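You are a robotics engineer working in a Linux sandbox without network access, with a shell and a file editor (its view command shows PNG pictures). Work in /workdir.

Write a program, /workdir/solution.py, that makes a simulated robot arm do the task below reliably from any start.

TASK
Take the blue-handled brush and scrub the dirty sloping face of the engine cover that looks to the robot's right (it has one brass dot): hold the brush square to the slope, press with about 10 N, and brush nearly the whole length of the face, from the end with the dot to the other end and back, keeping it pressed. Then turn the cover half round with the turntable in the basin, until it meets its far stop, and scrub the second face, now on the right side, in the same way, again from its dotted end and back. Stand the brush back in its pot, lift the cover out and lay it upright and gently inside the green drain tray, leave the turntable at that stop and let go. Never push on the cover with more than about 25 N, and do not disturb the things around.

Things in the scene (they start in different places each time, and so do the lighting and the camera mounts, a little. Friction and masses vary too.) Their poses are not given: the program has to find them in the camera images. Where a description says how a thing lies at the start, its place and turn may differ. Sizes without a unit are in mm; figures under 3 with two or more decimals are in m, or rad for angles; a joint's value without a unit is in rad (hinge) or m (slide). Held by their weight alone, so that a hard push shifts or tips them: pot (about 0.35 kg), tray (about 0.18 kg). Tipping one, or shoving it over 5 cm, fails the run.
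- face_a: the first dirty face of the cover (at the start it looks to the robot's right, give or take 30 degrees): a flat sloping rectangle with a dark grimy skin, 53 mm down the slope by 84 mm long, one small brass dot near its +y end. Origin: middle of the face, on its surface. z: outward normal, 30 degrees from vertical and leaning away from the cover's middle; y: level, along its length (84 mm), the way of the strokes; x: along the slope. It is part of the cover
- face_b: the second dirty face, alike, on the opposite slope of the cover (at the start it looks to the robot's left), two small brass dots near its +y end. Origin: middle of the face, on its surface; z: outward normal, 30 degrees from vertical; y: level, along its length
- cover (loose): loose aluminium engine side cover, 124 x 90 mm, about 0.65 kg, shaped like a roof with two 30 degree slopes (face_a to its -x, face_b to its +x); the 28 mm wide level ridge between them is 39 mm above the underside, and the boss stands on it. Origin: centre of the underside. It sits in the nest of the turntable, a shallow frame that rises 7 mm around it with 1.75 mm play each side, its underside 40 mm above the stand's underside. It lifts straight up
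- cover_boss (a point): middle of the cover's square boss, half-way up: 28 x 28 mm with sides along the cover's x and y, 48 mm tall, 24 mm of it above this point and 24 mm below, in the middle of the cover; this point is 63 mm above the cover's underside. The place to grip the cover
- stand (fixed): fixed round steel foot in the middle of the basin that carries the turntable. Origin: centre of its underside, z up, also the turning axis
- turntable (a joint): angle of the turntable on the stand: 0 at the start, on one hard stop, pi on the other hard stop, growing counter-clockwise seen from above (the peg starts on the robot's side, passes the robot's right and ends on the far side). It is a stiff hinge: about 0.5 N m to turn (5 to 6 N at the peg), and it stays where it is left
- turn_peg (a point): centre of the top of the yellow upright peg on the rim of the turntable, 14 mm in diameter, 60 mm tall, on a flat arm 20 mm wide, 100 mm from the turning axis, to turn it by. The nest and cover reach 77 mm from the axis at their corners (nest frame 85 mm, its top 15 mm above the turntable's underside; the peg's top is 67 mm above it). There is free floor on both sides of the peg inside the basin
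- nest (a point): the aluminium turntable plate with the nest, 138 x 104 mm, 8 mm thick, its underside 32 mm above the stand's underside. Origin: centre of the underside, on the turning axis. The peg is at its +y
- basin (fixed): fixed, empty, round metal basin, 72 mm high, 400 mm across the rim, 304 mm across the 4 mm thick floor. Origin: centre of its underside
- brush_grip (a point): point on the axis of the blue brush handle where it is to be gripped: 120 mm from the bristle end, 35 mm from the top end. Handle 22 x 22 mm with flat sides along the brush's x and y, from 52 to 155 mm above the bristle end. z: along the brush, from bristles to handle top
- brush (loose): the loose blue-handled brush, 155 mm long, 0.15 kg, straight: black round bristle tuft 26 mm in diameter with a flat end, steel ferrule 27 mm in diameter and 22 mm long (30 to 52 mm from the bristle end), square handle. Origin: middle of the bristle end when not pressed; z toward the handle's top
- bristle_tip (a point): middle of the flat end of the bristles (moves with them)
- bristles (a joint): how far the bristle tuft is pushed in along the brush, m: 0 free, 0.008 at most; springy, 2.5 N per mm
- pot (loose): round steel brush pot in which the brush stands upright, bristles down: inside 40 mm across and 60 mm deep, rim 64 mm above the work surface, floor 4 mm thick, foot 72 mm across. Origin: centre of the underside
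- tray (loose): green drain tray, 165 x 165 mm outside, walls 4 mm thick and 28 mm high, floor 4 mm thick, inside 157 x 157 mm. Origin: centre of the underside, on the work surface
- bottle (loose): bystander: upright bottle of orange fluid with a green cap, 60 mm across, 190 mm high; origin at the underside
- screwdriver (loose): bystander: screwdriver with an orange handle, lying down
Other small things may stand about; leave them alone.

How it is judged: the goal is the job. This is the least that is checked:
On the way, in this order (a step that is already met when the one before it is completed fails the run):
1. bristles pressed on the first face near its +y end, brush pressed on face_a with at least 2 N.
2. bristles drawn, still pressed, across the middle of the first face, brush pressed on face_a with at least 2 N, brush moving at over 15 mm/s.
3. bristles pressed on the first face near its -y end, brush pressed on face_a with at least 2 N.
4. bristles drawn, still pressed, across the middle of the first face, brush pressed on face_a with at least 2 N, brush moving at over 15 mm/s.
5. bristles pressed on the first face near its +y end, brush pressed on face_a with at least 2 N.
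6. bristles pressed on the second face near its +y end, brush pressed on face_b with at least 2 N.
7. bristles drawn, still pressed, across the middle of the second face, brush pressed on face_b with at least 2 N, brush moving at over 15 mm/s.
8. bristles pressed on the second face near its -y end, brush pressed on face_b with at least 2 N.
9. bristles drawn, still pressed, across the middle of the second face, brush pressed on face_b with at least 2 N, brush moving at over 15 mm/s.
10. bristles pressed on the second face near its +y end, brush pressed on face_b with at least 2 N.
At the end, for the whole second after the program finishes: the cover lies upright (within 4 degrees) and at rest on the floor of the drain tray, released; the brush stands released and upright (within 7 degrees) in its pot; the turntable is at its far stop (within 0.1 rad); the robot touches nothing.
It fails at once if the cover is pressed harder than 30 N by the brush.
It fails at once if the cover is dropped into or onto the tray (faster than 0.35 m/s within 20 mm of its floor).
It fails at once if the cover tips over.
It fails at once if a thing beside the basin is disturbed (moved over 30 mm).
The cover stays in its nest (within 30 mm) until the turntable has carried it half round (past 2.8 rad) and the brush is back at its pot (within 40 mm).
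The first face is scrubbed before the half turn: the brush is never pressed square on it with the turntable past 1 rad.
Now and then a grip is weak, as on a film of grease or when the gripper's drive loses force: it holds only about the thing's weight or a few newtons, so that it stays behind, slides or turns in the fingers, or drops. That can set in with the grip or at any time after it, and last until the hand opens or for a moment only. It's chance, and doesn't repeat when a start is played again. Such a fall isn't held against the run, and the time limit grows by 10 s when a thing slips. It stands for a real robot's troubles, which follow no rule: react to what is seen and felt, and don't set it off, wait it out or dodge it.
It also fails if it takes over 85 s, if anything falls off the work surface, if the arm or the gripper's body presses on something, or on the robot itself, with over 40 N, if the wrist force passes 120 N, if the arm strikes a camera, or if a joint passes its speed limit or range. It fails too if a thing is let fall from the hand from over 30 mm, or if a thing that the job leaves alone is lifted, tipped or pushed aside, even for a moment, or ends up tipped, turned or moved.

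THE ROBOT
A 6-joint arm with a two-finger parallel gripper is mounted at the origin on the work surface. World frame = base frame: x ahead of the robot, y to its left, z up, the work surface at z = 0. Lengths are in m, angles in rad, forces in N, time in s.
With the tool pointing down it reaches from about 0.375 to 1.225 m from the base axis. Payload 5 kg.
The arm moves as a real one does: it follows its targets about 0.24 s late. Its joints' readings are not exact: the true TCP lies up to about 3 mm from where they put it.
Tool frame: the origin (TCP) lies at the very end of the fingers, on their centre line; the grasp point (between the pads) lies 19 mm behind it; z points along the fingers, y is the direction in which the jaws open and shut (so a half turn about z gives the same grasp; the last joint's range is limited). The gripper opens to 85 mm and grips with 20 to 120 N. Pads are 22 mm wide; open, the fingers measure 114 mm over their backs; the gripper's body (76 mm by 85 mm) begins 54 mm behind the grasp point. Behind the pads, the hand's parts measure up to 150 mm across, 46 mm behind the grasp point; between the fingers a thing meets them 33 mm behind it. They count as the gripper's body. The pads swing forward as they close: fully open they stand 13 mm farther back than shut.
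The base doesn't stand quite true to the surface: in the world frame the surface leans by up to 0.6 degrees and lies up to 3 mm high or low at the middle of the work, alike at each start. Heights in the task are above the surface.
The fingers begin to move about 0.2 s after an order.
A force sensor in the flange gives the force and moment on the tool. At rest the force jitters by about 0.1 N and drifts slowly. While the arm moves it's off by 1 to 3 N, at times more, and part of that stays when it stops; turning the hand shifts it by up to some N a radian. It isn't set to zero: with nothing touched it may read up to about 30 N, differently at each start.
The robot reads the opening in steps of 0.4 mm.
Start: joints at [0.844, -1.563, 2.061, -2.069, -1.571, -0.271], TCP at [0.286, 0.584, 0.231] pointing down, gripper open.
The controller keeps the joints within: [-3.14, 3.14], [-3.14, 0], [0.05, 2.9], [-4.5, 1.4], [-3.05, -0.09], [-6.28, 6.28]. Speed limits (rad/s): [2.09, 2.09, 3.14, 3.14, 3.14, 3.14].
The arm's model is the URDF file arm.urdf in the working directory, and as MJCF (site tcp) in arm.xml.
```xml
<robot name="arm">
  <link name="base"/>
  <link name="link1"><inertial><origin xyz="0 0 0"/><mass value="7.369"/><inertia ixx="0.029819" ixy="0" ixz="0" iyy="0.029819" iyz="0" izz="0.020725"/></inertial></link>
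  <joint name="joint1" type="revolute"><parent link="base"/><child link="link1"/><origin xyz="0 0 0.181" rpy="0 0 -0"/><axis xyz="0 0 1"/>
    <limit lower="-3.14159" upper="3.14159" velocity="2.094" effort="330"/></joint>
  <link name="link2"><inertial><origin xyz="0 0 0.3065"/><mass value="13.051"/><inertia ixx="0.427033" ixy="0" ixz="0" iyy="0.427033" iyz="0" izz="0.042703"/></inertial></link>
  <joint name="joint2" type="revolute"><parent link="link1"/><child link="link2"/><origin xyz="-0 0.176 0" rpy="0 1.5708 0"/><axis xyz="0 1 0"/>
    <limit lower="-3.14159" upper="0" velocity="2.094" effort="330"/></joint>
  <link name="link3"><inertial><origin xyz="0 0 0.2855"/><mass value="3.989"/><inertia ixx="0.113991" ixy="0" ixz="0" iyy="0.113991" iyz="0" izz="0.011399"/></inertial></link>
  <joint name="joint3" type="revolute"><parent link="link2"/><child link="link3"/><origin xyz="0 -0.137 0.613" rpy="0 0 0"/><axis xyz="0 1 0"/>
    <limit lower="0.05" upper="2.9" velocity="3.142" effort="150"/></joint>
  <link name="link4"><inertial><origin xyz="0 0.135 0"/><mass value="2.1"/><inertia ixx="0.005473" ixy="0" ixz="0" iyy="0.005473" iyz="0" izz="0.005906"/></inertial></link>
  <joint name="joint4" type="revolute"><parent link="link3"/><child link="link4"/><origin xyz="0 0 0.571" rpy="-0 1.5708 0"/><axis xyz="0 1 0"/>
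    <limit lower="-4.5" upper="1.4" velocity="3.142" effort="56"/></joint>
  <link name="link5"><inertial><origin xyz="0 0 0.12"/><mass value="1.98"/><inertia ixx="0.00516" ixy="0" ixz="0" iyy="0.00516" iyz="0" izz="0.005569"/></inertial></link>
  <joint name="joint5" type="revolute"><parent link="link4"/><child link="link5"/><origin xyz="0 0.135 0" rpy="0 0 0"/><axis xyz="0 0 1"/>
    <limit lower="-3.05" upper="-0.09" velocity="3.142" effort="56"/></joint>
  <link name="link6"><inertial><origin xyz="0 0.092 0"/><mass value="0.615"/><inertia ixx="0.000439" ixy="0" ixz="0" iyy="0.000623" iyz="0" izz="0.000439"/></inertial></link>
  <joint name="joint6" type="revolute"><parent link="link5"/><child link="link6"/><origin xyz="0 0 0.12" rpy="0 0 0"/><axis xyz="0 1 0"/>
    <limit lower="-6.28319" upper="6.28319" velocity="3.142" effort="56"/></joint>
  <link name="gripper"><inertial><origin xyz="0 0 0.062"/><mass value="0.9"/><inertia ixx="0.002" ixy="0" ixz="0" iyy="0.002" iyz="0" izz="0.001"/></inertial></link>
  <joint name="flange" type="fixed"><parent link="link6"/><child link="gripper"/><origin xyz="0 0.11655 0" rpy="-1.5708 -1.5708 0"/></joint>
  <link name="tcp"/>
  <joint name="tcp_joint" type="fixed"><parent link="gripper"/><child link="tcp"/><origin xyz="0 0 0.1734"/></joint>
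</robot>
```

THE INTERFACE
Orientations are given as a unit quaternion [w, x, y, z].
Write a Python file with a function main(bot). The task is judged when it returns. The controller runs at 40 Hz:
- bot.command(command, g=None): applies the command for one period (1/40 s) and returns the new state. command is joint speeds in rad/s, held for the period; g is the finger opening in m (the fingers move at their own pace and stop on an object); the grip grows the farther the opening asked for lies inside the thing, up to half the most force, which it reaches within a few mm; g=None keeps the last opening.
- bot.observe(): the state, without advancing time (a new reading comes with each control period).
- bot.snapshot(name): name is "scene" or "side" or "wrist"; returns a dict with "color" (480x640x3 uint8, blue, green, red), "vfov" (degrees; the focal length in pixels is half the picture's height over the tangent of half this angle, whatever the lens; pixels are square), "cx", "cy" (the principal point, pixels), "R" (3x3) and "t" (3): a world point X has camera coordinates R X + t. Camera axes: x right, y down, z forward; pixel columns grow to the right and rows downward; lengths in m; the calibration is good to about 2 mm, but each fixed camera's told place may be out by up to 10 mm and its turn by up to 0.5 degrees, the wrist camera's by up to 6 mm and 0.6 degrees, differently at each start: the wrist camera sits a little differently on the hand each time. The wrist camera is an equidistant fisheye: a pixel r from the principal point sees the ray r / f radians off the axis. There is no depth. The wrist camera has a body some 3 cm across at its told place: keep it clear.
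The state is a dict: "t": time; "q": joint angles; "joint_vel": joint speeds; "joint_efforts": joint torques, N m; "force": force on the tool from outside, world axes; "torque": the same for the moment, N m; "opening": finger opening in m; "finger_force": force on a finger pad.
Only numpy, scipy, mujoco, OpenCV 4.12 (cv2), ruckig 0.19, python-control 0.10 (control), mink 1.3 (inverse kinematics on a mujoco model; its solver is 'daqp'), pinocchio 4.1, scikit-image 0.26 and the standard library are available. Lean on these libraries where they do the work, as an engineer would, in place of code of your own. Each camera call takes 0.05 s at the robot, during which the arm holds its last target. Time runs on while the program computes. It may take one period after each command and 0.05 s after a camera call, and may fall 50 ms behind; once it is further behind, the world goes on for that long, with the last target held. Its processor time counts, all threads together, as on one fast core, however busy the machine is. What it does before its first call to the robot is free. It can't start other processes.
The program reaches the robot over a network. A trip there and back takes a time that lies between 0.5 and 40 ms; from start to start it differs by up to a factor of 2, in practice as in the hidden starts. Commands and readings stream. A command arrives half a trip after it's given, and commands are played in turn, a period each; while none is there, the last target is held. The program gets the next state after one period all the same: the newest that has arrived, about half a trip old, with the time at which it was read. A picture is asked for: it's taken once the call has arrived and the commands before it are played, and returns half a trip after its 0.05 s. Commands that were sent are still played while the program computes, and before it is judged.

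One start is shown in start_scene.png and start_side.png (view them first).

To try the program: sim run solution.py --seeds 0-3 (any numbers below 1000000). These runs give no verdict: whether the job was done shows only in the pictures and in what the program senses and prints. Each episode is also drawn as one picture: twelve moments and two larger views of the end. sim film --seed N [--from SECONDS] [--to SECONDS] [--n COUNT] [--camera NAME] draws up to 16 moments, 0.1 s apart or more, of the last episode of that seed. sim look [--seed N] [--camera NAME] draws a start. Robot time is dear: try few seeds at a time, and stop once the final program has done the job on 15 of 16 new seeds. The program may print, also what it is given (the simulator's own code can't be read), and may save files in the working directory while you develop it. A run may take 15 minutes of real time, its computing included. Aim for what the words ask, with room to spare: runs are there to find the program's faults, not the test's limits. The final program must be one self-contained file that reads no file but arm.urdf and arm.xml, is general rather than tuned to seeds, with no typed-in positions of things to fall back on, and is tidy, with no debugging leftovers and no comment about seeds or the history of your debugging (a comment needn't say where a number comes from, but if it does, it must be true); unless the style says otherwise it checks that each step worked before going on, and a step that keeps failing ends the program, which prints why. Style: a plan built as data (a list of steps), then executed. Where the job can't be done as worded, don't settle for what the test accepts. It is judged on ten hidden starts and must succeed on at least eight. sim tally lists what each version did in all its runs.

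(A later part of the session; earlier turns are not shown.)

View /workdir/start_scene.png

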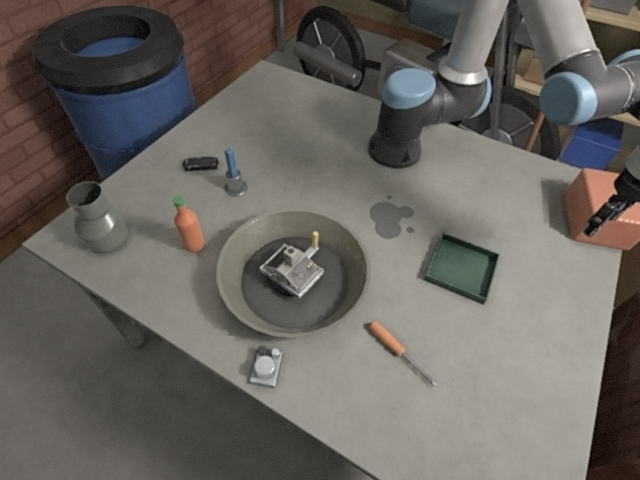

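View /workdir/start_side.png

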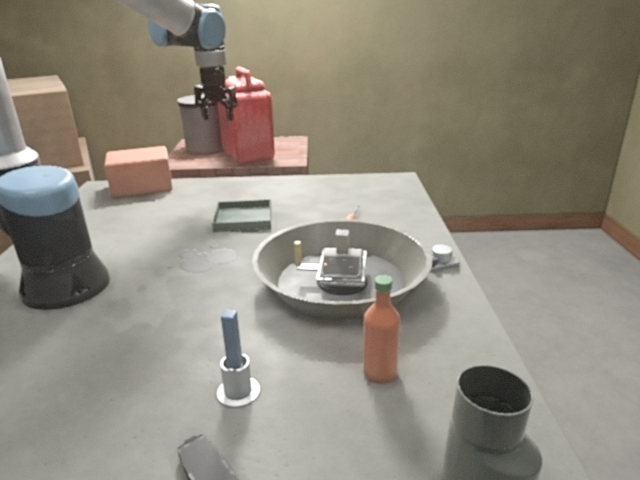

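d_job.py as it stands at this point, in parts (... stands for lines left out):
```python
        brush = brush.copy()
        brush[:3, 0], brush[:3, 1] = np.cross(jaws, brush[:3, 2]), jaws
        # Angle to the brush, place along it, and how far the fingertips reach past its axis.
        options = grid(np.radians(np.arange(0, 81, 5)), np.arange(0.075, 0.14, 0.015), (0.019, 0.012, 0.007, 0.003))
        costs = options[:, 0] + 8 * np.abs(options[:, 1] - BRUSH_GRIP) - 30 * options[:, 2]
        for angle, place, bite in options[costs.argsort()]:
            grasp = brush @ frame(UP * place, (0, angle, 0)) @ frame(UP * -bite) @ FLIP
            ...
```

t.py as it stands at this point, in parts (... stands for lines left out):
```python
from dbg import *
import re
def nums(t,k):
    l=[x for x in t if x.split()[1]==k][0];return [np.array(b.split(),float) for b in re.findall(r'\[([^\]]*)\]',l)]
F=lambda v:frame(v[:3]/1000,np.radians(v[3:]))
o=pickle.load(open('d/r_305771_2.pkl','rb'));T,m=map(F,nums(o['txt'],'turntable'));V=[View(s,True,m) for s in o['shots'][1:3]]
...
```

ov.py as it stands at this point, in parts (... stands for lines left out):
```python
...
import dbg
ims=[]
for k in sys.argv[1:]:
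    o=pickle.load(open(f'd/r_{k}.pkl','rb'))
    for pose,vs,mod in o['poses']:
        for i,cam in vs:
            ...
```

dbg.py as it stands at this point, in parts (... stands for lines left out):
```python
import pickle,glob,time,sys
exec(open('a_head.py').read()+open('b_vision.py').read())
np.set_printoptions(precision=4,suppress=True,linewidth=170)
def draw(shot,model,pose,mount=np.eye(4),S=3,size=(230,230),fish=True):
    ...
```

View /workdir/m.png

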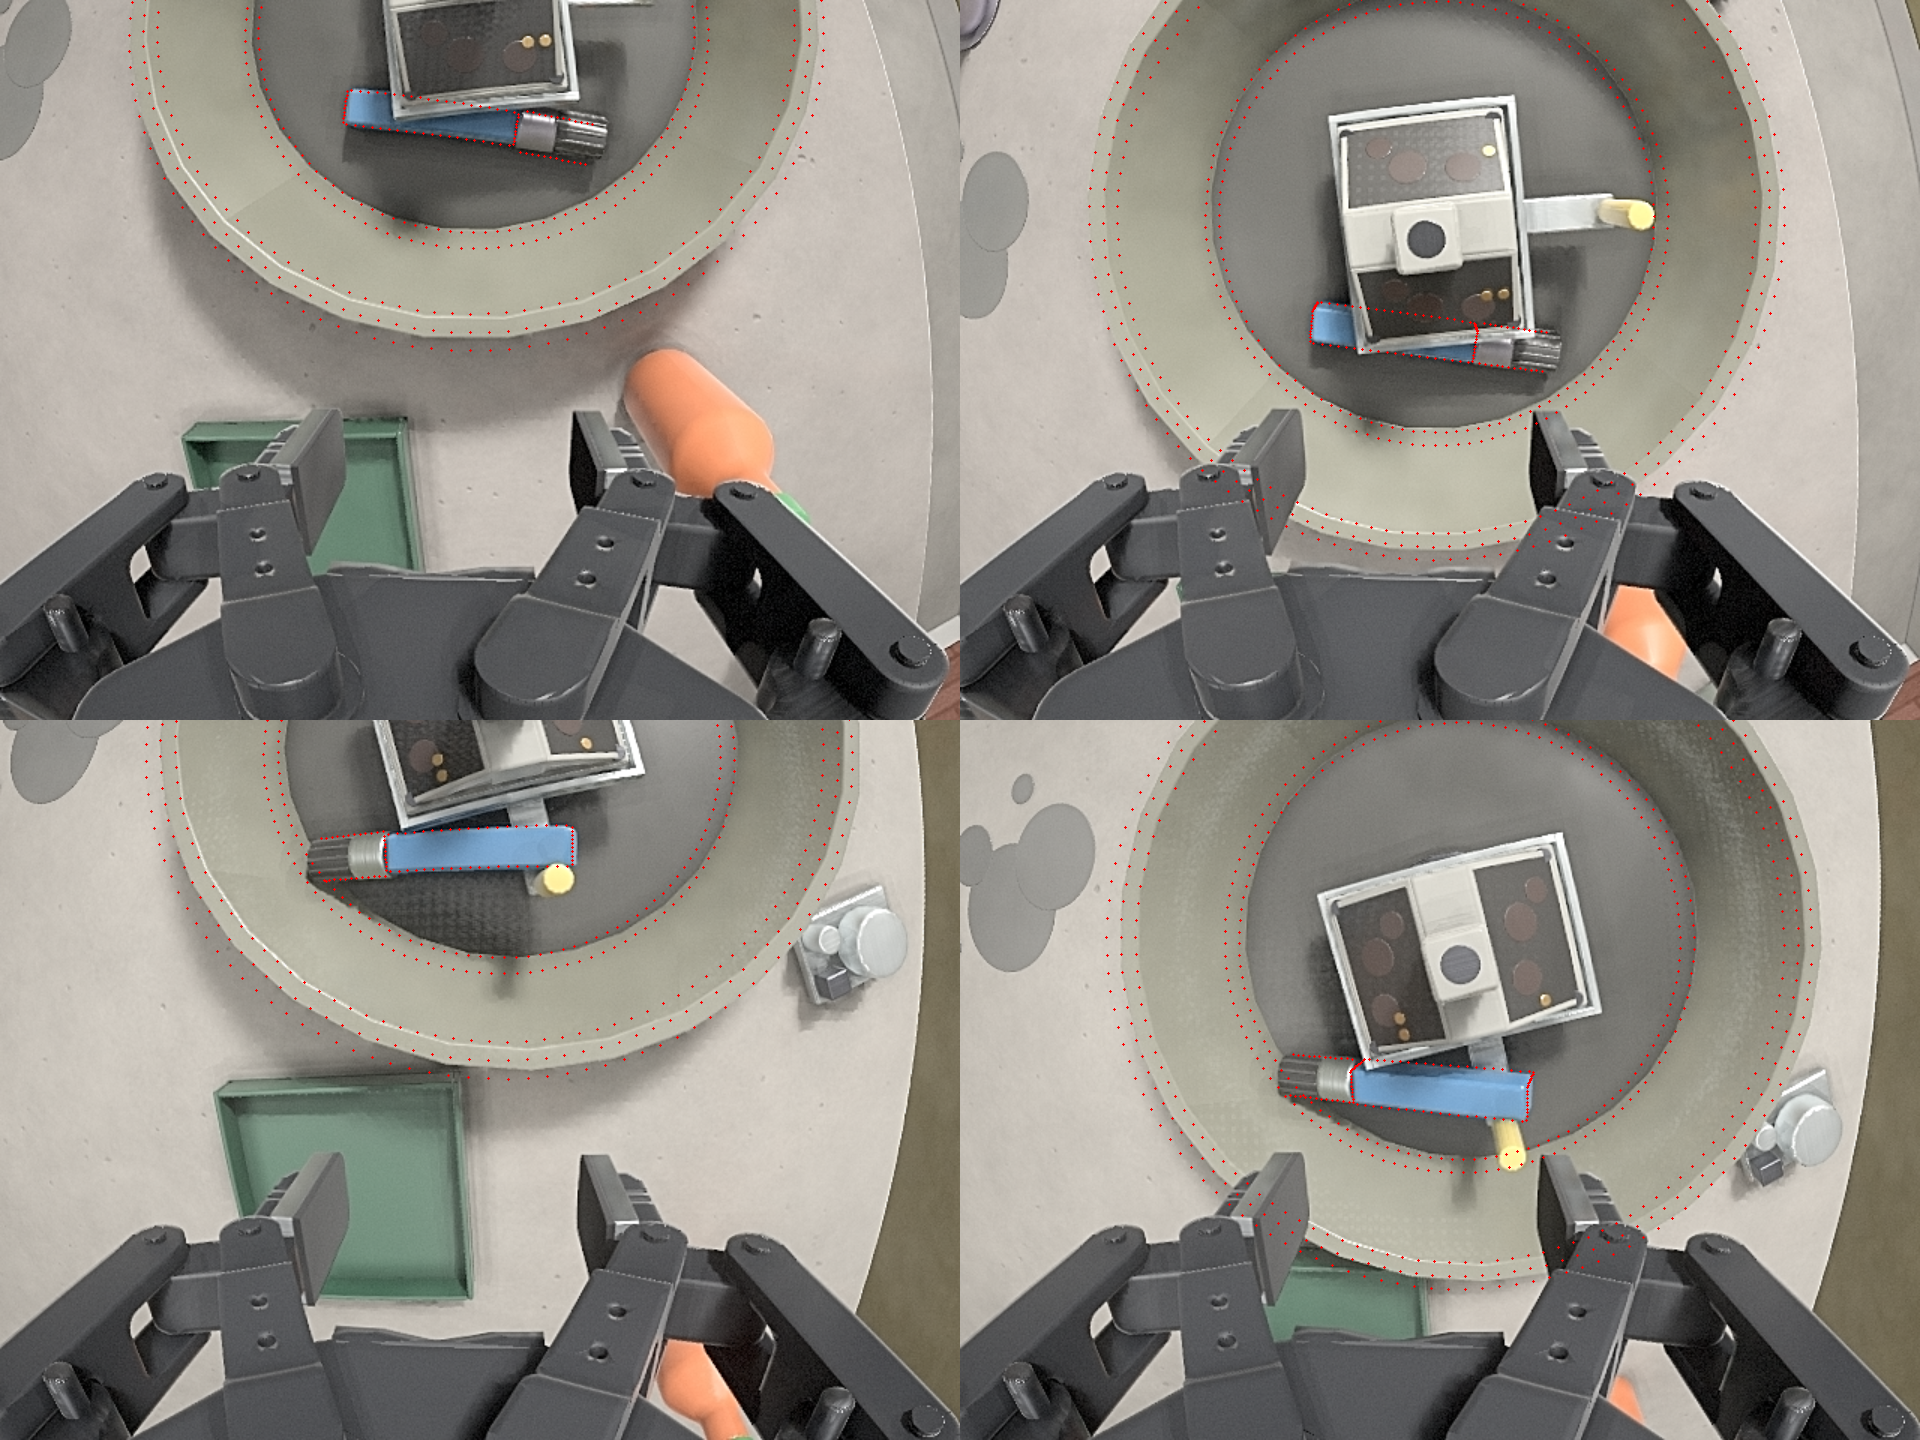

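```bash
cd /workdir; python3 - <<'E'
def R(a,b,n=1):
    global s
    assert s.count(a)>=1,a
    s=s.replace(a,b)
s=open('d_job.py').read()
R('''        costs = options''','''        options = options[options[:, 1] - options[:, 2] > POT_HEIGHT + 0.02]
        costs = options''')
R("np.arange(0.075, 0.14, 0.015)","np.arange(0.09, 0.14, 0.015)")
open('d_job.py','w').write(s)
E
cat > t.py <<'E'
from dbg import *
import re
def nums(t,k):
    l=[x for x in t if x.split()[1]==k][0];return [np.array(b.split(),float) for b in re.findall(r'\[([^\]]*)\]',l)]
F=lambda v:frame(v[:3]/1000,np.radians(v[3:]))
for k,a in(('278511_1',13.7),('305771_2',52.5),('246553_1',26.1),('283195_1',17.6),('305771_3',45.8)):
    o=pickle.load(open(f'd/r_{k}.pkl','rb'));T,m=map(F,nums(o['txt'],'turntable'))
    for s in [s for s in o['shots'] if s['s']['t']>a][:3]:
        v=View(s,True,m);p=find_handle(v,frame((*v.eye[:2],0)))
        print(k,p and (p.middle,p.standing,v.onto_level(v.project(p.middle[None]),.135)[0]))
E
python3 t.py
cat > build.py <<'E'
import re
s="".join(open(f).read() for f in("a_head.py","b_vision.py","c_arm.py","d_job.py"))
s=re.sub(r'(?m)^ *log\(.*\n','',s)
s=re.sub(r'\n{4,}','\n\n\n',s)
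open('solution.py','w').write(s)
E
python3 build.py; python3 -m pyflakes solution.py 2>&1 | head; awk 'length>120{print FILENAME": "FNR": "length}' solution.py; wc -l solution.py; sed -n '/^# -* the arm/,$p' solution.py | head -420
```

```bash
cd /workdir; sed -n '/^# -* the arm/,$p' solution.py | tail -n +421
```

```text
278511_1 None
278511_1 (array([ 0.4791, -0.2293,  0.025 ]), np.True_, array([ 0.4866, -0.2225,  0.135 ]))
278511_1 (array([ 0.4662, -0.2118,  0.025 ]), np.True_, array([ 0.4844, -0.2211,  0.135 ]))
305771_2 (array([ 0.7014, -0.1737,  0.025 ]), np.False_, array([ 0.6975, -0.1589,  0.135 ]))
305771_2 (array([ 0.7067, -0.1667,  0.025 ]), np.False_, array([ 0.6904, -0.1731,  0.135 ]))
305771_2 (array([ 0.6923, -0.1693,  0.025 ]), np.False_, array([ 0.7128, -0.1718,  0.135 ]))
246553_1 (array([ 0.6171, -0.0408,  0.025 ]), np.False_, array([ 0.6264, -0.043 ,  0.135 ]))
246553_1 (array([ 0.6168, -0.0375,  0.025 ]), np.False_, array([ 0.6188, -0.0506,  0.135 ]))
246553_1 (array([ 0.6198, -0.0495,  0.025 ]), np.False_, array([ 0.6227, -0.0157,  0.135 ]))
283195_1 (array([ 0.5427, -0.1484,  0.025 ]), np.False_, array([ 0.5527, -0.1294,  0.135 ]))
283195_1 (array([ 0.5419, -0.1407,  0.025 ]), np.False_, array([ 0.554 , -0.1425,  0.135 ]))
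283195_1 (array([ 0.5551, -0.1476,  0.025 ]), np.False_, array([ 0.5223, -0.133 ,  0.135 ]))
305771_3 (array([ 0.6406, -0.0879,  0.025 ]), np.False_, array([ 0.6516, -0.0942,  0.135 ]))
305771_3 (array([ 0.6172, -0.0749,  0.025 ]), np.False_, array([ 0.6233, -0.0924,  0.135 ]))
305771_3 (array([ 0.6477, -0.0917,  0.025 ]), np.False_, array([ 0.6574, -0.0628,  0.135 ]))
solution.py: 679: 122
solution.py: 1072: 140
solution.py: 1124: 123
solution.py: 1160: 127
solution.py: 1185: 121
1251 solution.py
# ---------------------------------------------------------------- the arm

def smooth(fraction):
    """Minimum-jerk progress."""
    u = np.clip(fraction, 0, 1)
    return u ** 3 * (10 - 15 * u + 6 * u * u)


def to_vector(pose, near_yaw):
    """A tool pose as position, tilt (two components) and yaw, near `near_yaw` if the wrist can turn so far."""
    upright = pose @ FLIP
    tilt = unit(np.cross((0, 0, 1), upright[:3, 2])) * lean(upright)
    yaw = heading(rotation(-tilt) @ upright[:3, :3])
    yaw = near_yaw + wrap(yaw - near_yaw)
    return np.r_[pose[:3, 3], tilt[:2], yaw if -3.4 < yaw < 4.3 else wrap(yaw)]


def to_pose(vector):
    return frame(vector[:3], (vector[3], vector[4], 0)) @ spin(vector[5]) @ FLIP


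class Arm:
    """Streams tool poses to the robot and reads its sensors."""

    LEAD = 0.10       # targets run this far ahead, which offsets part of the servo's lag
    SETTLE = 0.3

    def __init__(self, bot):
        self.model = mujoco.MjModel.from_xml_path("arm.xml")
        self.data = mujoco.MjData(self.model)
        self.bot = bot
        self.state = bot.observe()
        self.wanted = np.array(self.state["q"])
        self.sent = self.wanted.copy()
        self.vector = to_vector(self.forward(self.wanted), 0.0)
        self.opening = None
        self.forces = deque([self.state["force"]] * 16, maxlen=16)
        self.last_grip = self.vector        # where and when the fingers last pressed on something
        self.last_grip_time = -np.inf
        self.weakest_grip = 0.0             # least finger force since it was last reset

    def forward(self, q):
        self.data.qpos[:] = q
        mujoco.mj_kinematics(self.model, self.data)
        pose = frame(self.data.site_xpos[0])
        pose[:3, :3] = self.data.site_xmat[0].reshape(3, 3)
        return pose

    def inverse(self, pose, q):
        """Newton steps from a nearby configuration."""
        jacobian = np.zeros((6, 6))
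        for _ in range(3):
            now = self.forward(q)
            mujoco.mj_comPos(self.model, self.data)
            mujoco.mj_jacSite(self.model, self.data, jacobian[:3], jacobian[3:], 0)
            error = np.r_[pose[:3, 3] - now[:3, 3], cv2.Rodrigues(pose[:3, :3] @ now[:3, :3].T)[0].ravel()]
            q = q + np.linalg.solve(jacobian, error)
        return q

    @property
    def target(self):
        return to_pose(self.vector)

    @property
    def pose(self):
        return self.forward(self.state["q"])

    @property
    def force(self):
        """Force on the tool over the last few periods; it includes the sensor's offset."""
        return np.mean(list(self.forces)[-3:], 0)

    def pushed(self, limit):
        """A test that is true once the force differs by `limit` from what it is now."""
        rest = self.force
        return lambda: np.linalg.norm(self.force - rest) > limit

    def jolted(self, limit=15.0):
        """True on a sudden change of force; the offset changes only slowly as the hand turns."""
        return np.linalg.norm(self.force - np.mean(list(self.forces)[:4], 0)) > limit

    def tick(self, vector):
        """Aim at a pose vector for one period."""
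        q = self.inverse(to_pose(vector), self.wanted)
        low, high = self.model.jnt_range.T
        require(np.all((q > low + 0.05) & (q < high - 0.05)), "a joint would leave its range")
        ahead = q + (q - self.wanted) * self.LEAD / PERIOD
        speed = np.clip((ahead - self.sent) / PERIOD, -0.9 * SPEED_LIMITS, 0.9 * SPEED_LIMITS)
        self.state = self.bot.command(speed, self.opening)
        self.vector, self.wanted, self.sent = vector, q, self.sent + speed * PERIOD
        self.forces.append(self.state["force"])
        self.weakest_grip = min(self.weakest_grip, self.state["finger_force"])
        if self.state["finger_force"] > 0.2 and self.state["opening"] > 0.015:
            self.last_grip, self.last_grip_time = vector, self.state["t"]

    def aim(self, pose):
        self.tick(to_vector(pose, self.vector[5]))

    def wait(self, seconds=SETTLE):
        for _ in range(round(seconds / PERIOD)):
            self.tick(self.vector)

    def follow(self, path, duration, until=None):
        """Play path(time), slowed where a joint would run too fast. True if `until` ended it."""
        time = 0.0
        while time < duration:
            change = self.inverse(to_pose(path(time + PERIOD)), self.wanted) - self.wanted
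            time += PERIOD / max(1.0, np.max(np.abs(change) / (0.75 * SPEED_LIMITS * PERIOD)))
            self.tick(path(time))
            if until is not None and until():
                return True
        return False

    def move(self, *poses, pace=1.0, overlap=0.35, until=None):
        """Straight minimum-jerk moves through the poses, with rounded corners."""
        start = last = self.vector
        legs, end = [], 0.0
        for pose in poses:
            goal = to_vector(pose, last[5])
            distance, angle = np.linalg.norm((goal - last)[:3]), np.linalg.norm((goal - last)[3:])
            duration = max(0.25, distance / 0.42, np.sqrt(distance / 0.4), angle / 1.15, np.sqrt(angle / 1.4)) / pace
            begin = end - overlap * min(duration, legs[-1][1]) if legs else 0.0
            legs.append((begin, duration, goal - last))
            last, end = goal, begin + duration
        return self.follow(lambda t: start + sum(smooth((t - b) / d) * change for b, d, change in legs), end, until)

    def approach(self, *poses, pace, limit, problem):
        """Move without turning the hand much, and settle; on meeting anything, back off and fail."""
        start, pushed = self.target, self.pushed(limit)
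        if self.move(*poses, pace=pace, until=pushed) or self.follow(lambda t: self.vector, 0.19, pushed):
            self.move(shifted(self.target, 0.02 * unit((start - self.target)[:3, 3])))
            raise StepFailed(problem)

    def touch_down(self, depth, speed, force):
        """Sink steadily until something bears `force`, and take back what the lag added. True if it did."""
        start, rest = self.vector, self.force
        touched = self.follow(lambda t: start - np.r_[UP * speed * t, 0, 0, 0], depth / speed,
                              lambda: (self.force - rest)[2] > force)
        self.follow(lambda t, end=self.vector: end + np.r_[UP * speed * t, 0, 0, 0], 0.1)
        return touched

    def set_fingers(self, opening):
        """Order an opening and wait until the fingers have stopped."""
        self.opening = opening
        self.wait(0.3)
        for _ in range(12):
            before = self.state["opening"]
            self.wait(0.1)
            if abs(self.state["opening"] - before) < 0.0006:
                break


# ---------------------------------------------------------------- the job

PRESS, PRESS_LIMIT, BRISTLE_STIFFNESS = 10.0, 18.0, 2500.0
STROKE, STROKE_TIME = 0.032, 1.4    # the tuft's middle travels from +STROKE to -STROKE and back
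TRAVEL_HEIGHT = 0.26                # of the TCP
CARRY_HEIGHT = 0.162                # of the TCP with the cover, which then clears the peg and the rim
INSPECTION_HEIGHT = 0.1             # of the brush's end over the pot's floor while the cameras look at it
FIRM_GRIP = 52.0                    # a sound grip reads about 60 N
OPEN, HALF_OPEN = 0.06, 0.038
FAR_STOP = np.pi - 0.04             # the least angle that counts as at the stop
BRUSH_GRASP = frame(UP * (BRUSH_GRIP - GRASP_DEPTH)) @ FLIP            # the tool in the part's frame
COVER_GRASP = frame(UP * (BOSS_MIDDLE + 0.002 - GRASP_DEPTH)) @ spin(np.pi / 2) @ FLIP

# Uncertainties along and about a part's axes.
ON_SURFACE = (0.01, 0.01, 0.003, 0.006, 0.006, 0.2)
IN_POT = (0.004, 0.004, 0.003, 0.06, 0.06, 0.2)
IN_FINGERS = (0.004, 0.001, 0.004, 0.005, 0.06, 0.01)
ANYHOW = (0.01, 0.01, 0.01, 0.15, 0.15, 0.15)
WRIST_MOUNT = (0.003, 0.003, 0.003, 0.005, 0.005, 0.005)


def hand_points():
    """Points that fill the half-open hand, its camera and the wrist, in the tool's frame."""
    def box(x, y, z):
        return grid(*(np.linspace(low, high, 2 + int((high - low) / 0.012)) for low, high in (x, y, z)))

    finger = np.vstack([box((-0.011, 0.011), (0.011, 0.027), (-0.02, 0)),
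                        box((-0.011, 0.011), (0.011, 0.033), (-0.04, -0.025)),
                        box((-0.02, 0.02), (0.02, 0.05), (-0.06, -0.045)),
                        box((-0.02, 0.02), (0.0, 0.066), (-0.11, -0.06))])
    body = [circle(0.045 if z > -0.19 else 0.06, z) for z in np.arange(-0.073, -0.35, -0.02)]
    return np.vstack([finger, finger * (1, -1, 1), box((0.045, 0.09), (-0.012, 0.032), (-0.17, -0.12)), *body])


HAND_POINTS = hand_points()


def viewpoint(place, height, yaw, short):
    """The tool pointing down, `short` before the place; the camera is 67 mm ahead of the tool."""
    return at_height(frame(place[:3, 3]), height) @ spin(yaw) @ frame((-short, 0, 0)) @ FLIP


class Job:
    """What is known about the scene, and the actions that the plan's steps call."""

    def __init__(self, bot):
        self.bot, self.arm = bot, Arm(bot)
        self.corrections = {"wrist": np.eye(4)}     # to the told poses of the calibrated cameras
        self.references = {}                # fixed cameras' shots of the held brush, with its true pose
        self.turntable = None               # on its first stop
        self.angle = 0.0                    # by which it has been turned
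        self.brush = self.pot = self.cover = self.tray = self.bottle = None
        self.tray_view = None
        self.end_offset = 0.0               # of the handle's end in the picture, just after gripping
        self.held = None                    # pose of the held thing in the tool's frame

    # ------------------------------------------------------------ helpers

    def report(self, message):
        print(f"{self.arm.state['t']:.1f} s: {message}")

    def picture(self, camera="wrist"):
        return View(self.bot.snapshot(camera), camera == "wrist", self.corrections[camera])

    def look(self):
        self.arm.wait()
        return self.picture()

    def travel(self, goal, pace=1.0, height=TRAVEL_HEIGHT):
        """Rise, cross without passing close to the robot's base, and come down to the goal."""
        arm = self.arm
        start, end = ([at_height(pose, height)] if pose[2, 3] < height - 0.045 else [] for pose in (arm.target, goal))
        middle = to_pose((arm.vector + to_vector(goal, arm.vector[5])) / 2)
        inward = 0.42 - np.hypot(*middle[:2, 3])
        detour = [shifted(at_height(middle, height), (inward + 0.02) * unit(middle[:3, 3] * (1, 1, 0)))] * int(inward > 0)
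        if arm.move(*start, *detour, *end, goal, pace=pace, overlap=0.5, until=arm.jolted):
            arm.move(shifted(arm.pose, UP * 0.03))
            raise StepFailed("the hand ran into something")

    def tool_for(self, pose):
        """The tool pose that puts the held thing at `pose`."""
        return pose @ np.linalg.inv(self.held)

    def holding(self, width):
        state = self.arm.state
        return (self.held is not None and abs(state["opening"] - width) < 0.004
                and state["t"] - self.arm.last_grip_time < 0.3)

    def grip_firm(self, width):
        return self.holding(width) and self.arm.state["finger_force"] > FIRM_GRIP

    def require_sound_grip(self):
        """Fail if the grip on the brush has faltered since the brush was last seen in place."""
        require(self.holding(HANDLE_WIDTH) and self.arm.weakest_grip > FIRM_GRIP, "the grip on the brush gave way")

    def reach(self, grasp):
        """Go in along the open fingers."""
        self.arm.last_grip = to_vector(grasp, self.arm.vector[5])
        self.arm.approach(grasp @ frame(UP * -0.05), grasp, pace=0.7, limit=8,
                          problem="the fingers met something on the way in")

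    def close_on(self, part, width):
        opening = self.arm.opening
        self.arm.set_fingers(0.0)
        self.held = relative(self.arm.target, part)
        if not self.grip_firm(width):
            self.let_go(opening)
            raise StepFailed("the fingers did not close firmly on it")

    def let_go(self, opening=OPEN):
        """Open the fingers and draw them back along their length."""
        self.held = None
        self.arm.set_fingers(opening)
        self.arm.move(self.arm.target @ frame(UP * -0.075))

    def clearance(self, tool):
        """Height of the hand above the known things under it; negative too near the robot's base."""
        points = transform(tool, HAND_POINTS)

        def local(pose):
            return transform(np.linalg.inv(pose), points)[:, :2].T

        x, y = local(self.turntable @ spin(self.angle))
        radius = np.hypot(x, y)
        roof = np.clip(FACE_MIDDLE[1] + (FACE_MIDDLE[0] - np.abs(x)) * np.tan(SLOPE), 0.007, 0.04)
        ground = np.max([
            np.interp(radius, (BASIN_FLOOR - 0.01, BASIN_RIM - 0.02, BASIN_RIM + 0.006, BASIN_RIM + 0.007),
                      (FLOOR, BASIN_HEIGHT, BASIN_HEIGHT, 0)),
            ((np.abs(x) < 0.071) & (np.abs(y) < 0.053)) * (NEST_HEIGHT + roof),
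            (radius < 0.025) * (NEST_HEIGHT + BOSS_TOP),
            ((np.abs(x) < 0.014) & (y > 0) & (y < PEG_ARM + 0.015)) * NEST_HEIGHT,
            (np.hypot(x, y - PEG_ARM) < 0.015) * (NEST_HEIGHT + PEG_TOP),
            (np.hypot(*local(self.pot)) < 0.03) * POT_HEIGHT,
            (np.hypot(*local(self.bottle)) < 0.07) * 0.21,
            (np.abs(np.abs(local(self.tray)).max(0) - TRAY_INSIDE / 2) < 0.008) * TRAY_HEIGHT], 0)
        surface = self.turntable[2, 3] - NEST_HEIGHT
        wrist = transform(tool, UP * -0.29)
        return min(np.min(points[:, 2] - ground) - surface, np.hypot(*wrist[:2]) - 0.37)

    # ------------------------------------------------------------ finding things

    def survey(self):
        view = View(self.bot.snapshot("scene"), False, np.eye(4))
        self.turntable, self.brush, self.tray, self.bottle = rough_places(view)

    def find_turntable(self):
        """Two views a quarter turn apart give both the turntable's pose and the camera's mount."""
        yaw = heading(self.turntable)
        self.travel(viewpoint(self.turntable, 0.23, yaw, 0.04))
        first = self.look()
        self.arm.move(viewpoint(self.turntable, 0.19, yaw - np.pi / 2, 0.04))
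        second = self.look()
        turns = [self.turntable @ spin(turn) for turn in steps(0.3, 0.06)]
        guess = search(turntable_model, [first], turns, level_grid(0.04, 0.004), 0.0025)[0]
        guess = fit(turntable_model, [first], guess, ON_SURFACE).pose
        found = fit(turntable_model, [first, second], guess, ON_SURFACE, camera_spread=WRIST_MOUNT,
                    reaches=(14, 10, 6, 3, 2, 2))
        require(found.support > 0.6, "cannot make out the cover")
        self.turntable = self.cover = found.pose
        self.corrections["wrist"] = found.correction

    def find_tray(self):
        self.travel(viewpoint(self.tray, TRAVEL_HEIGHT, heading(self.turntable), 0.02))
        self.tray_view = self.look()
        turns = [self.tray @ spin(turn) for turn in steps(0.8, 0.1)]
        guess = search(tray_model, [self.tray_view], turns, level_grid(0.054, 0.006), 0.004)[0]
        found = fit(tray_model, [self.tray_view], guess, ON_SURFACE, shrink=0.002)
        require(found.support > 0.5, "cannot make out the tray")
        self.tray = found.pose

    def read_angle(self, view):
        """Update the turntable's angle, and the cover's pose with it."""
        turns = [self.turntable @ spin(self.angle + turn) for turn in steps(0.4, 0.04)]
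        guess = search(turntable_model, [view], turns, level_grid(0.002, 0.002), 0.002)[0]
        found = fit(turntable_model, [view], guess, (0.002, 0.002, 0.001, 0.002, 0.002, 0.05), reaches=(5, 3, 2, 2))
        require(found.support > 0.4, "cannot make out the turntable")
        self.angle = np.pi / 2 + wrap(heading(found.pose) - heading(self.turntable) - np.pi / 2)
        self.cover = self.turntable @ spin(self.angle)

    # ------------------------------------------------------------ taking and returning the brush

    def take_brush(self):
        arm, yaw = self.arm, heading(self.turntable)
        spread = ON_SURFACE if self.pot is None else IN_POT
        arm.opening = OPEN
        self.travel(viewpoint(self.brush, 0.22, yaw, 0.06))
        above = self.look()
        turns = [self.brush @ spin(turn) for turn in steps(0.8, 0.2)]
        guess = search(handle_model, [above], turns, level_grid(0.042, 0.003), 0.004)[0]
        found = fit(handle_model, [above], guess, ON_SURFACE, shrink=0.001)
        require(found.support > 0.45, "cannot make out the brush")
        brush = nearest_turn(found.pose, yaw, np.pi / 2)
        arm.move(brush @ BRUSH_GRASP @ frame(UP * -0.07))
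        views = [above, self.look()]
        found = fit(handle_model, views, brush, spread, shrink=0.001)
        require(found.support > 0.4, "cannot make out the brush")
        self.brush = found.pose
        if self.pot is None:
            self.pot = frame(self.brush[:3, 3])
        self.find_pot(views)
        grasp = self.brush @ BRUSH_GRASP
        self.reach(grasp)
        if not any(self.try_lifting_brush(grasp) for _ in range(3)):
            self.let_go()
            raise StepFailed("the brush keeps slipping")
        arm.move(self.tool_for(shifted(self.brush, UP * INSPECTION_HEIGHT)))
        if len(self.corrections) == 1 and not self.references:
            view = self.look()
            shots = {camera: (self.bot.snapshot(camera), arm.pose @ self.held) for camera in ("scene", "side")}
            self.check_brush(view)
            self.references = shots

    def try_lifting_brush(self, grasp):
        """Grip it and lift it a little within its pot. If it slips, set it down and open the fingers."""
        arm = self.arm
        self.close_on(self.brush, HANDLE_WIDTH)
        arm.move(grasp @ frame(UP * -0.015), pace=0.8)
        try:
            self.end_offset = 0.0
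            self.end_offset = self.check_brush(self.look(), tolerance=7)
            return True
        except StepFailed as problem:
            self.report(f"{problem}; gripping it anew")
        arm.touch_down(0.015, 0.02, 6)
        arm.set_fingers(HALF_OPEN)
        arm.move(grasp)
        return False

    def find_pot(self, views):
        found = fit(pot_model, views, self.pot, (0.003, 0.003, 0.0005, 0, 0, 0), reaches=(5, 3, 2, 2))
        if found.support > 0.3:
            self.pot = found.pose

    def measure_hold(self, views):
        """Fit the brush between the pads, where it can slide and swing."""
        tool = self.arm.pose
        pivot = frame(UP * -GRASP_DEPTH)
        turns = [tool @ pivot @ frame(turn=(0, turn, 0)) @ relative(pivot, self.held) for turn in steps(0.6, 0.04)]
        slides = grid(steps(0.008, 0.002), [0.0], np.arange(-0.04, 0.023, 0.002)) @ (tool @ self.held)[:3, :3].T
        guesses = search(held_brush_model, views, turns, slides, 0.002)[:4] + [tool @ self.held]
        found = best_fit(held_brush_model, views, guesses, IN_FINGERS, shrink=0.001, reaches=(4, 3, 2))
        require(found.support > 0.3, "cannot make out how the brush is held")
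        self.held = relative(tool, found.pose)

    def check_brush(self, view, tolerance=4.5):
        """Fail unless the brush is held firmly and its handle ends within `tolerance` pixels of where it should."""
        require(self.holding(HANDLE_WIDTH), "the brush is not in the hand")
        require(self.grip_firm(HANDLE_WIDTH), "the grip on the brush is weak")
        offset = handle_end_offset(view, self.arm.pose @ self.held)
        require(abs(offset - self.end_offset) < tolerance, "the brush has slipped in the fingers")
        self.arm.weakest_grip = self.arm.state["finger_force"]
        return offset

    def calibrate_fixed_cameras(self):
        """Correct their told poses by where they saw the brush when it was first held over the pot."""
        while self.references:
            camera, (shot, brush) = self.references.popitem()
            view = View(shot, False, np.eye(4))
            axes = view.camera[:3, :3]
            seen = search(held_brush_model, [view], [brush], level_grid(0.03, 0.001) @ axes, 0.003)[0]
            found = fit(held_brush_model, [view], seen, (0,) * 6, 0.001, (0.003, 0.003, 0, 0, 0, 0), (2, 2))
            if found.support > 0.3:
                self.corrections[camera] = found.correction @ frame(axes @ (seen - brush)[:3, 3])

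    def standing_pose(self):
        """The tool pose that stands the brush in its pot, with room for the hand."""
        if lean(self.held @ FLIP) < 0.5:
            return self.tool_for(self.pot @ spin(heading(self.brush)))
```

```text
        options = [self.tool_for(self.pot @ spin(turn)) for turn in np.arange(0, 2 * np.pi, 0.15)]
        reach = np.hypot(*self.pot[:2, 3])
        options = [tool for tool in options if self.clearance(tool) > 0.012]
        require(options, "there is no room to stand the brush in its pot as it is held")
        return min(options, key=lambda tool: abs(np.hypot(*transform(tool, UP * -0.29)[:2]) - reach - 0.08)
                   + 0.2 * np.linalg.norm((self.turntable[:3, 3] - transform(tool, UP * -0.29))[:2]))

    def return_brush(self, slipped=False):
        """Stand the held brush in its pot. If it may have slipped, see first how it is held now."""
        arm = self.arm
        require(self.holding(HANDLE_WIDTH), "the brush is not in the hand")
        standing = self.standing_pose()
        if slipped:
            self.travel(shifted(standing, UP * INSPECTION_HEIGHT), pace=0.7, height=TRAVEL_HEIGHT + 0.03)
            self.calibrate_fixed_cameras()
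            arm.wait()
            views = [self.picture(camera) for camera in self.corrections]
            require(self.holding(HANDLE_WIDTH), "the brush is not in the hand")
            self.measure_hold(views)
            standing = self.tool_for(self.pot @ spin(heading(arm.pose @ self.held)))
            arm.move(shifted(standing, UP * (POT_HEIGHT + 0.008)), pace=0.6)
            arm.wait()
        else:
            self.travel(shifted(standing, UP * (POT_HEIGHT + 0.016)))
            self.check_brush(self.look())
        gap = 0.01 if slipped else 0.004
        arm.approach(shifted(standing, UP * gap), pace=0.45, limit=5, problem="the brush did not enter the pot")
        require(self.holding(HANDLE_WIDTH), "the brush is not in the hand")
        touched = arm.touch_down(gap + 0.015, 0.01, 1.2)
        require(touched or not self.grip_firm(HANDLE_WIDTH), "the brush did not reach the pot's floor")
        self.brush = self.pot @ spin(heading(arm.target @ self.held))
        self.let_go()

    def put_brush_away(self):
        if self.held is not None:           # otherwise a recovery has already put it in the pot
            self.return_brush()

    def check_brush_stands(self):
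        hover = self.brush @ BRUSH_GRASP @ frame(UP * -0.075)
        if np.linalg.norm((self.arm.target - hover)[:3, 3]) > 0.02:
            self.travel(hover)
        found = fit(handle_model, [self.look()], self.brush, IN_POT, shrink=0.001, reaches=(12, 8, 5, 3, 2))
        require(found.support > 0.45 and lean(found.pose) < np.radians(4.5), "the brush does not stand upright")
        self.report(f"the brush stands in its pot, {np.degrees(lean(found.pose)):.1f} degrees off upright")

    def secure_brush(self):
        """After a mishap: get the brush into the pot, from the hand or from wherever it is."""
        if not self.holding(HANDLE_WIDTH):
            self.held, self.arm.opening = None, OPEN
            near_pot = np.linalg.norm(self.arm.last_grip[:2] - self.brush[:2, 3]) < 0.08
            if self.pot is None or near_pot and self.brush_in_pot():
                return
            patch = self.spot_brush()
            if patch.standing:
                self.brush = frame(patch.middle)
                self.take_brush()
                self.return_brush()
                return
            self.pick_up_brush(self.measure_lying_brush(patch))
        self.return_brush(slipped=True)

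    def brush_in_pot(self):
        self.travel(viewpoint(self.brush, 0.23, heading(self.turntable), 0.06))
        view = self.look()
        places = self.brush[:3, 3] + level_grid(0.027, 0.003, [HANDLE_SPAN[1]])
        blue = view.sample("blue", view.project(places[:, None] + level_grid(0.006, 0.006))).mean(1)
        return blue.max() > 0.6

    def spot_brush(self):
        """Look for the brush from above where it was lost, and then over the basin and the pot."""
        yaw = heading(self.turntable)
        for place in (to_pose(self.arm.last_grip), self.turntable, self.pot):
            place = at_height(place, 0.0)
            self.travel(viewpoint(place, 0.33, yaw, 0.05))
            view = self.look()
            patch = find_handle(view, place)
            if patch is not None and patch.standing:
                top = view.onto_level(view.project(patch.middle[None]), HANDLE_SPAN[1] - 0.02)[0]
                return patch._replace(middle=top * (1, 1, 0) + UP * FLOOR)
            if patch is not None:
                return patch
        raise StepFailed("cannot find the brush")

    def measure_lying_brush(self, patch):
        """Two views from either side of it."""
        yaw = heading(self.turntable)
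        across = yaw + wrap(np.arctan2(patch.direction[0], -patch.direction[1]) - yaw, np.pi)
        views = []
        for short in (0.105, -0.03):
            self.arm.move(viewpoint(frame(patch.middle), 0.225, across, short))
            views.append(self.look())
        middle, direction, _ = find_handle(views[0], frame(patch.middle)) or patch
        centre = frame(UP * -np.mean(HANDLE_SPAN))
        poses = [frame(middle) @ spin(np.arctan2(direction[1], direction[0]) + turn + end)
                 @ frame(turn=(0, np.pi / 2 + rise, 0)) @ centre
                 for end in (0, np.pi) for turn in steps(0.12, 0.12) for rise in steps(0.8, 0.2)]
        ranked = search(brush_model, views, poses, level_grid(0.02, 0.005, np.arange(-0.015, 0.07, 0.01)), 0.004)
        guesses = [pose @ spin(roll) for pose in ranked[:4] for roll in (0, np.pi / 4)]
        found = best_fit(brush_model, views, guesses, ANYHOW, shrink=0.001)
        require(found.support > 0.35, "cannot make out how the brush lies")
        return found.pose

    def pick_up_brush(self, brush):
        """Grip the lying brush with level jaws, as nearly along its length as there is room for."""
        jaws = unit(np.cross(brush[:3, 2], UP))
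        brush = brush.copy()
        brush[:3, 0], brush[:3, 1] = np.cross(jaws, brush[:3, 2]), jaws
        # Angle to the brush, place along it, and how far the fingertips reach past its axis.
        options = grid(np.radians(np.arange(0, 81, 5)), np.arange(0.09, 0.14, 0.015), (0.019, 0.012, 0.007, 0.003))
        options = options[options[:, 1] - options[:, 2] > POT_HEIGHT + 0.02]
        costs = options[:, 0] + 8 * np.abs(options[:, 1] - BRUSH_GRIP) - 30 * options[:, 2]
        for angle, place, bite in options[costs.argsort()]:
            grasp = brush @ frame(UP * place, (0, angle, 0)) @ frame(UP * -bite) @ FLIP
            if lean(grasp @ FLIP) < np.radians(42) and all(
                    self.clearance(grasp @ frame(UP * -back)) > 0.0015 for back in (0, 0.04, 0.08)):
                break
        else:
            raise StepFailed("the brush lies where the hand cannot take it")
        self.arm.opening = HALF_OPEN
        self.travel(grasp @ frame(UP * -0.08))
        self.arm.wait()
        self.reach(grasp @ frame(UP * -0.016))
        # The brush's height is not well known, so the fingertips may meet what it lies on.
        if self.arm.move(grasp, pace=0.17, until=self.arm.pushed(4)):
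            self.arm.move(self.arm.pose @ frame(UP * -0.004))
        self.close_on(brush, HANDLE_WIDTH)
        tip = relative(self.turntable, brush)[:3, 3]
        if np.hypot(*tip[:2]) < 0.1 and tip[2] < 0:         # the tuft may be under the nest
            self.arm.move(shifted(self.arm.target, 0.04 * brush[:3, 2] + 0.006 * UP), pace=0.5,
                          until=self.arm.pushed(10))

    # ------------------------------------------------------------ scrubbing and turning

    def scrub(self, side):
        """Press on the face that looks to the right and brush from its dotted end to the other and back."""
        arm = self.arm
        face = self.cover @ face_frame(side)
        depth = -0.008              # of the unpressed tuft's end below the face

        def brush_at(along, depth):
            return self.tool_for(face @ frame((0, along, -depth)) @ spin(0 if side < 0 else np.pi))

        def press(along, gain):
            nonlocal depth
            force = (arm.force - rest) @ face[:3, 2]
            self.require_sound_grip()
            require(force < PRESS_LIMIT, "the brush pressed too hard")
            depth += gain * PERIOD * (PRESS - force) / BRISTLE_STIFFNESS
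            require(depth < 0.015, "the brush gave way instead of pressing")
            arm.aim(brush_at(along, depth))
            return force

        self.travel(brush_at(STROKE, -0.035))
        view = self.look()
        self.check_brush(view)
        self.read_angle(view)
        require(side < 0 or self.angle > FAR_STOP, "the turntable is off its far stop")
        face = self.cover @ face_frame(side)
        arm.approach(brush_at(STROKE, depth), pace=0.6, limit=8, problem="the brush met the cover too early")
        arm.wait(0.15)
        rest = arm.force
        try:
            require(any(press(STROKE, 3.6) > PRESS - 0.6 for _ in range(round(5 / PERIOD))),
                    "the brush did not come to press")
            pressed, forces = depth, []
            for start in (STROKE, -STROKE):
                for time in np.arange(PERIOD, STROKE_TIME + 0.25, PERIOD):
                    forces.append(press(start * np.cos(np.pi * min(time / STROKE_TIME, 1)), 2.2))
                    require(forces[-1] > 0.45 * PRESS and depth - pressed < 0.004, "the brush did not stay pressed")
        finally:
            arm.move(arm.target @ frame(UP * -0.03), pace=0.8)
        view = self.look()
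        self.check_brush(view)
        self.read_angle(view)
        self.report(f"scrubbed with {np.mean(forces):.1f} N ({min(forces):.1f} to {max(forces):.1f} N)")

    def turn_to_stop(self):
        """Push the peg round with the flat of the handle, just below the fingers, until it stops."""
        arm = self.arm
        if self.angle > FAR_STOP:
            return
        # The brush leans forward so that its ferrule and tuft stay clear of the peg and its arm.
        contact = frame((PEG_RADIUS, PEG_ARM, PEG_TOP), (0, -np.radians(10), 0))
        brush = contact @ frame((HANDLE_WIDTH / 2, 0, GRASP_DEPTH + 0.017 - BRUSH_GRIP)) @ spin(-np.pi / 2)

        def pusher(angle):
            return self.tool_for(self.turntable @ spin(angle) @ brush)

        def push(angle_at, duration, until):
            ended = arm.follow(lambda t: to_vector(pusher(angle_at(t)), arm.vector[5]), duration,
                               lambda: until() or not self.grip_firm(HANDLE_WIDTH))
            self.require_sound_grip()
            return ended

        self.travel(shifted(pusher(self.angle - 0.14), UP * 0.1))
        view = self.look()
        self.check_brush(view)
        self.read_angle(view)
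        start, near_stop = self.angle - 0.14, np.pi - 0.03
        arm.approach(shifted(pusher(start), UP * 0.08), pusher(start), pace=0.7, limit=12, problem="the brush met something beside the peg")
        try:
            duration = 1.4 + 0.65 * (near_stop - start)
            jammed = push(lambda t: start + (near_stop - start) * smooth(t / duration), duration, arm.jolted)
            require(not jammed, "the turntable jammed")
            arm.wait(0.2)
            rest = arm.force
            ahead = (self.turntable @ spin(np.pi))[:3, 0]
            stopped = push(lambda t: near_stop + 0.08 * t, 2.2, lambda: (arm.force - rest) @ ahead > 6)
            require(stopped, "the turntable did not meet its stop")
        finally:
            reached = np.pi / 2 + wrap(heading(arm.target) - heading(pusher(np.pi / 2)))
            self.angle = np.clip(reached, self.angle, np.pi)
            self.cover = self.turntable @ spin(self.angle)
            arm.move(pusher(reached - 0.1), shifted(pusher(reached - 0.1), UP * 0.1))
        view = self.look()
        self.check_brush(view)
        self.read_angle(view)
        require(self.angle > FAR_STOP, "the turntable is short of its stop")
        self.report(f"the turntable met its stop at {self.angle:.2f} rad")

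    # ------------------------------------------------------------ the cover

    def take_cover(self):
        arm = self.arm
        arm.opening = OPEN
        grasp = nearest_turn(self.cover, arm.vector[5] - np.pi / 2, np.pi) @ COVER_GRASP
        self.travel(grasp @ frame((-0.03, 0, -0.08)))
        found = fit(cover_model, [self.look()], self.cover, (0.004, 0.004, 0.003, 0.02, 0.02, 0.05))
        require(found.support > 0.45, "cannot make out the cover")
        self.cover = nearest_turn(found.pose, heading(grasp) - np.pi / 2, np.pi)
        grasp = self.cover @ COVER_GRASP
        self.reach(grasp)
        self.close_on(self.cover, BOSS_WIDTH)
        arm.move(shifted(grasp, UP * 0.012), pace=0.5)
        if self.cover_in_place(self.look()):
            arm.move(at_height(grasp, max(grasp[2, 3] + 0.012, CARRY_HEIGHT)), pace=0.7,
                     until=lambda: not self.grip_firm(BOSS_WIDTH))
            if self.grip_firm(BOSS_WIDTH):
                return
            self.cover_in_place(self.look())
        gap = (arm.target @ self.held - self.cover)[2, 3]
        if self.holding(BOSS_WIDTH) and gap > 0.002:
            arm.move(shifted(arm.target, UP * -max(gap - 0.004, 0)), pace=0.5, until=arm.pushed(8))
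            arm.touch_down(0.006, 0.005, 4)
        self.let_go()
        raise StepFailed("the cover slipped in the fingers")

    def cover_in_place(self, view):
        """Measure how the cover hangs in the fingers; true if it has not slid much."""
        tool = self.arm.pose
        expected = tool @ self.held
        poses = [expected @ frame(UP * BOSS_MIDDLE, (turn, 0, 0)) @ frame(UP * -BOSS_MIDDLE) for turn in steps(0.12, 0.06)]
        guess = search(cover_model, [view], poses, np.outer(np.arange(-0.036, 0.005, 0.002), expected[:3, 2]), 0.002)[0]
        found = fit(cover_model, [view], guess, (0.002, 0.003, 0.003, 0.04, 0.01, 0.02), reaches=(6, 4, 2, 2))
        change = relative(expected, found.pose)
        if found.support > 0.35 and (np.linalg.norm(change[:3, 3]) > 0.003 or lean(change) > 0.03):
            self.held = relative(tool, found.pose)
        return found.support > 0.35 and change[2, 3] > -0.006

    def lay_cover(self):
        arm = self.arm

        def lying():
            yaw = heading(arm.target @ self.held)
            return self.tool_for(nearest_turn(self.tray, yaw, np.pi / 2) @ frame(UP * FLOOR))

        above = at_height(lying(), CARRY_HEIGHT)
        rise = [at_height(arm.target, CARRY_HEIGHT)] if arm.vector[2] < CARRY_HEIGHT - 0.005 else []
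        blocked = arm.move(*rise, above, shifted(lying(), UP * 0.04), pace=0.7, overlap=0.25, until=arm.jolted)
        view = self.look()
        require(self.holding(BOSS_WIDTH), "the cover has dropped from the hand")
        require(not blocked, "the cover ran into something")
        found = fit(tray_model, [self.tray_view, view], self.tray, ON_SURFACE, shrink=0.002)
        require(found.support > 0.4, "cannot make out the tray")
        self.tray = found.pose
        self.cover_in_place(view)
        arm.approach(shifted(lying(), UP * 0.008), pace=0.35, limit=5, problem="the cover met the tray too early")
        arm.wait(0.1)
        require(self.holding(BOSS_WIDTH), "the cover has dropped from the hand")
        touched = arm.touch_down(0.016, 0.005, 2.5)
        require(touched or not self.grip_firm(BOSS_WIDTH), "the cover did not reach the tray's floor")
        self.cover = arm.target @ self.held
        self.let_go()

    def cover_in_tray(self):
        inside = relative(self.tray, self.cover)
        corners = transform(inside, rectangle(*COVER_SIZE))
        return lean(inside) < np.radians(3) and inside[2, 3] < 0.015 and np.abs(corners[:, :2]).max() < TRAY_INSIDE / 2 + 0.002

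    def check_cover_lies(self):
        """From where the hand let go of it."""
        found = fit(cover_model, [self.look()], self.cover, (0.004, 0.004, 0.004, 0.03, 0.03, 0.05))
        require(found.support > 0.45, "cannot make out the cover")
        self.cover = found.pose
        require(self.cover_in_tray(), "the cover does not lie flat in the tray")
        self.report(f"the cover lies in the tray, {np.degrees(lean(found.pose)):.1f} degrees off level")

    def find_cover(self):
        """After a mishap: find the cover, level or not, near where it was last gripped."""
        arm = self.arm
        if self.holding(BOSS_WIDTH):
            return
        self.held, arm.opening = None, OPEN
        if fit(cover_model, [self.look()], self.cover, ON_SURFACE).support > 0.7:
            return
        place, yaw = at_height(to_pose(arm.last_grip), 0.0), arm.vector[5]
        self.travel(viewpoint(place, 0.3, yaw, 0.06))
        above = self.look()
        turns = [frame(place[:3, 3]) @ spin(turn) for turn in np.arange(0, np.pi, 0.13)]
        rough = search(cover_model, [above], turns, level_grid(0.15, 0.006, (0.01, 0.05)), 0.003)
        arm.move(viewpoint(rough[0], 0.22, yaw, 0.02))
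        views = [above, self.look()]
        tilted = [pose @ frame(turn=(*tilt, 0)) for pose in rough[:3] for tilt in grid(steps(0.6, 0.2), steps(0.6, 0.2))]
        ranked = search(cover_model, views, tilted, level_grid(0.02, 0.005, steps(0.04, 0.01)), 0.003)
        found = best_fit(cover_model, views, ranked[:6], ANYHOW, reaches=(12, 8, 5, 3, 2, 2))
        require(found.support > 0.45, "the cover is out of sight or has tipped over")
        self.cover = found.pose

    def retake_cover(self):
        if not self.holding(BOSS_WIDTH):
            self.take_cover()


# ---------------------------------------------------------------- the plan

Step = namedtuple("Step", "name action arguments recovery", defaults=((), ()))
ATTEMPTS = 4

SECURE_BRUSH = Step("get the brush back into its pot", Job.secure_brush)
TAKE_BRUSH = Step("take the brush", Job.take_brush, recovery=[SECURE_BRUSH])
RETURN_BRUSH = Step("stand the brush in its pot", Job.put_brush_away, recovery=[SECURE_BRUSH])
REGRIP_BRUSH = [SECURE_BRUSH, TAKE_BRUSH]
TURN = Step("turn the turntable to its far stop", Job.turn_to_stop, recovery=REGRIP_BRUSH)
FIND_COVER = Step("find the cover again", Job.find_cover)
RETAKE_COVER = [FIND_COVER, Step("take the cover again", Job.retake_cover, recovery=[FIND_COVER])]
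LAY_COVER = Step("lay the cover in the tray", Job.lay_cover, recovery=RETAKE_COVER)

PLAN = [
    Step("survey the scene", Job.survey),
    Step("find the turntable", Job.find_turntable),
    Step("find the tray", Job.find_tray),
    TAKE_BRUSH,
    Step("scrub the first face", Job.scrub, (-1,), REGRIP_BRUSH),
    TURN,
    Step("scrub the second face", Job.scrub, (+1,), REGRIP_BRUSH + [TURN]),
    TURN._replace(name="keep the turntable at its far stop"),
    RETURN_BRUSH,
    Step("check that the brush stands", Job.check_brush_stands, recovery=REGRIP_BRUSH + [RETURN_BRUSH]),
    Step("take the cover", Job.take_cover, recovery=[FIND_COVER]),
    LAY_COVER,
    Step("check that the cover lies in the tray", Job.check_cover_lies, recovery=RETAKE_COVER + [LAY_COVER]),
]


class GaveUp(Exception):
    """A step kept failing."""


def execute(job, plan):
    for step in plan:
        for attempt in range(1, ATTEMPTS + 1):
            try:
                step.action(job, *step.arguments)
                break
            except StepFailed as problem:
                job.report(f"could not {step.name}: {problem}")
                if attempt == ATTEMPTS:
                    raise GaveUp(f"could not {step.name} in {ATTEMPTS} tries: {problem}") from problem
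            execute(job, step.recovery)


def main(bot):
    job = Job(bot)
    try:
        execute(job, PLAN)
        job.report("the job is done")
    except GaveUp as reason:
        job.report(f"stopped: {reason}")
    job.arm.wait()
```

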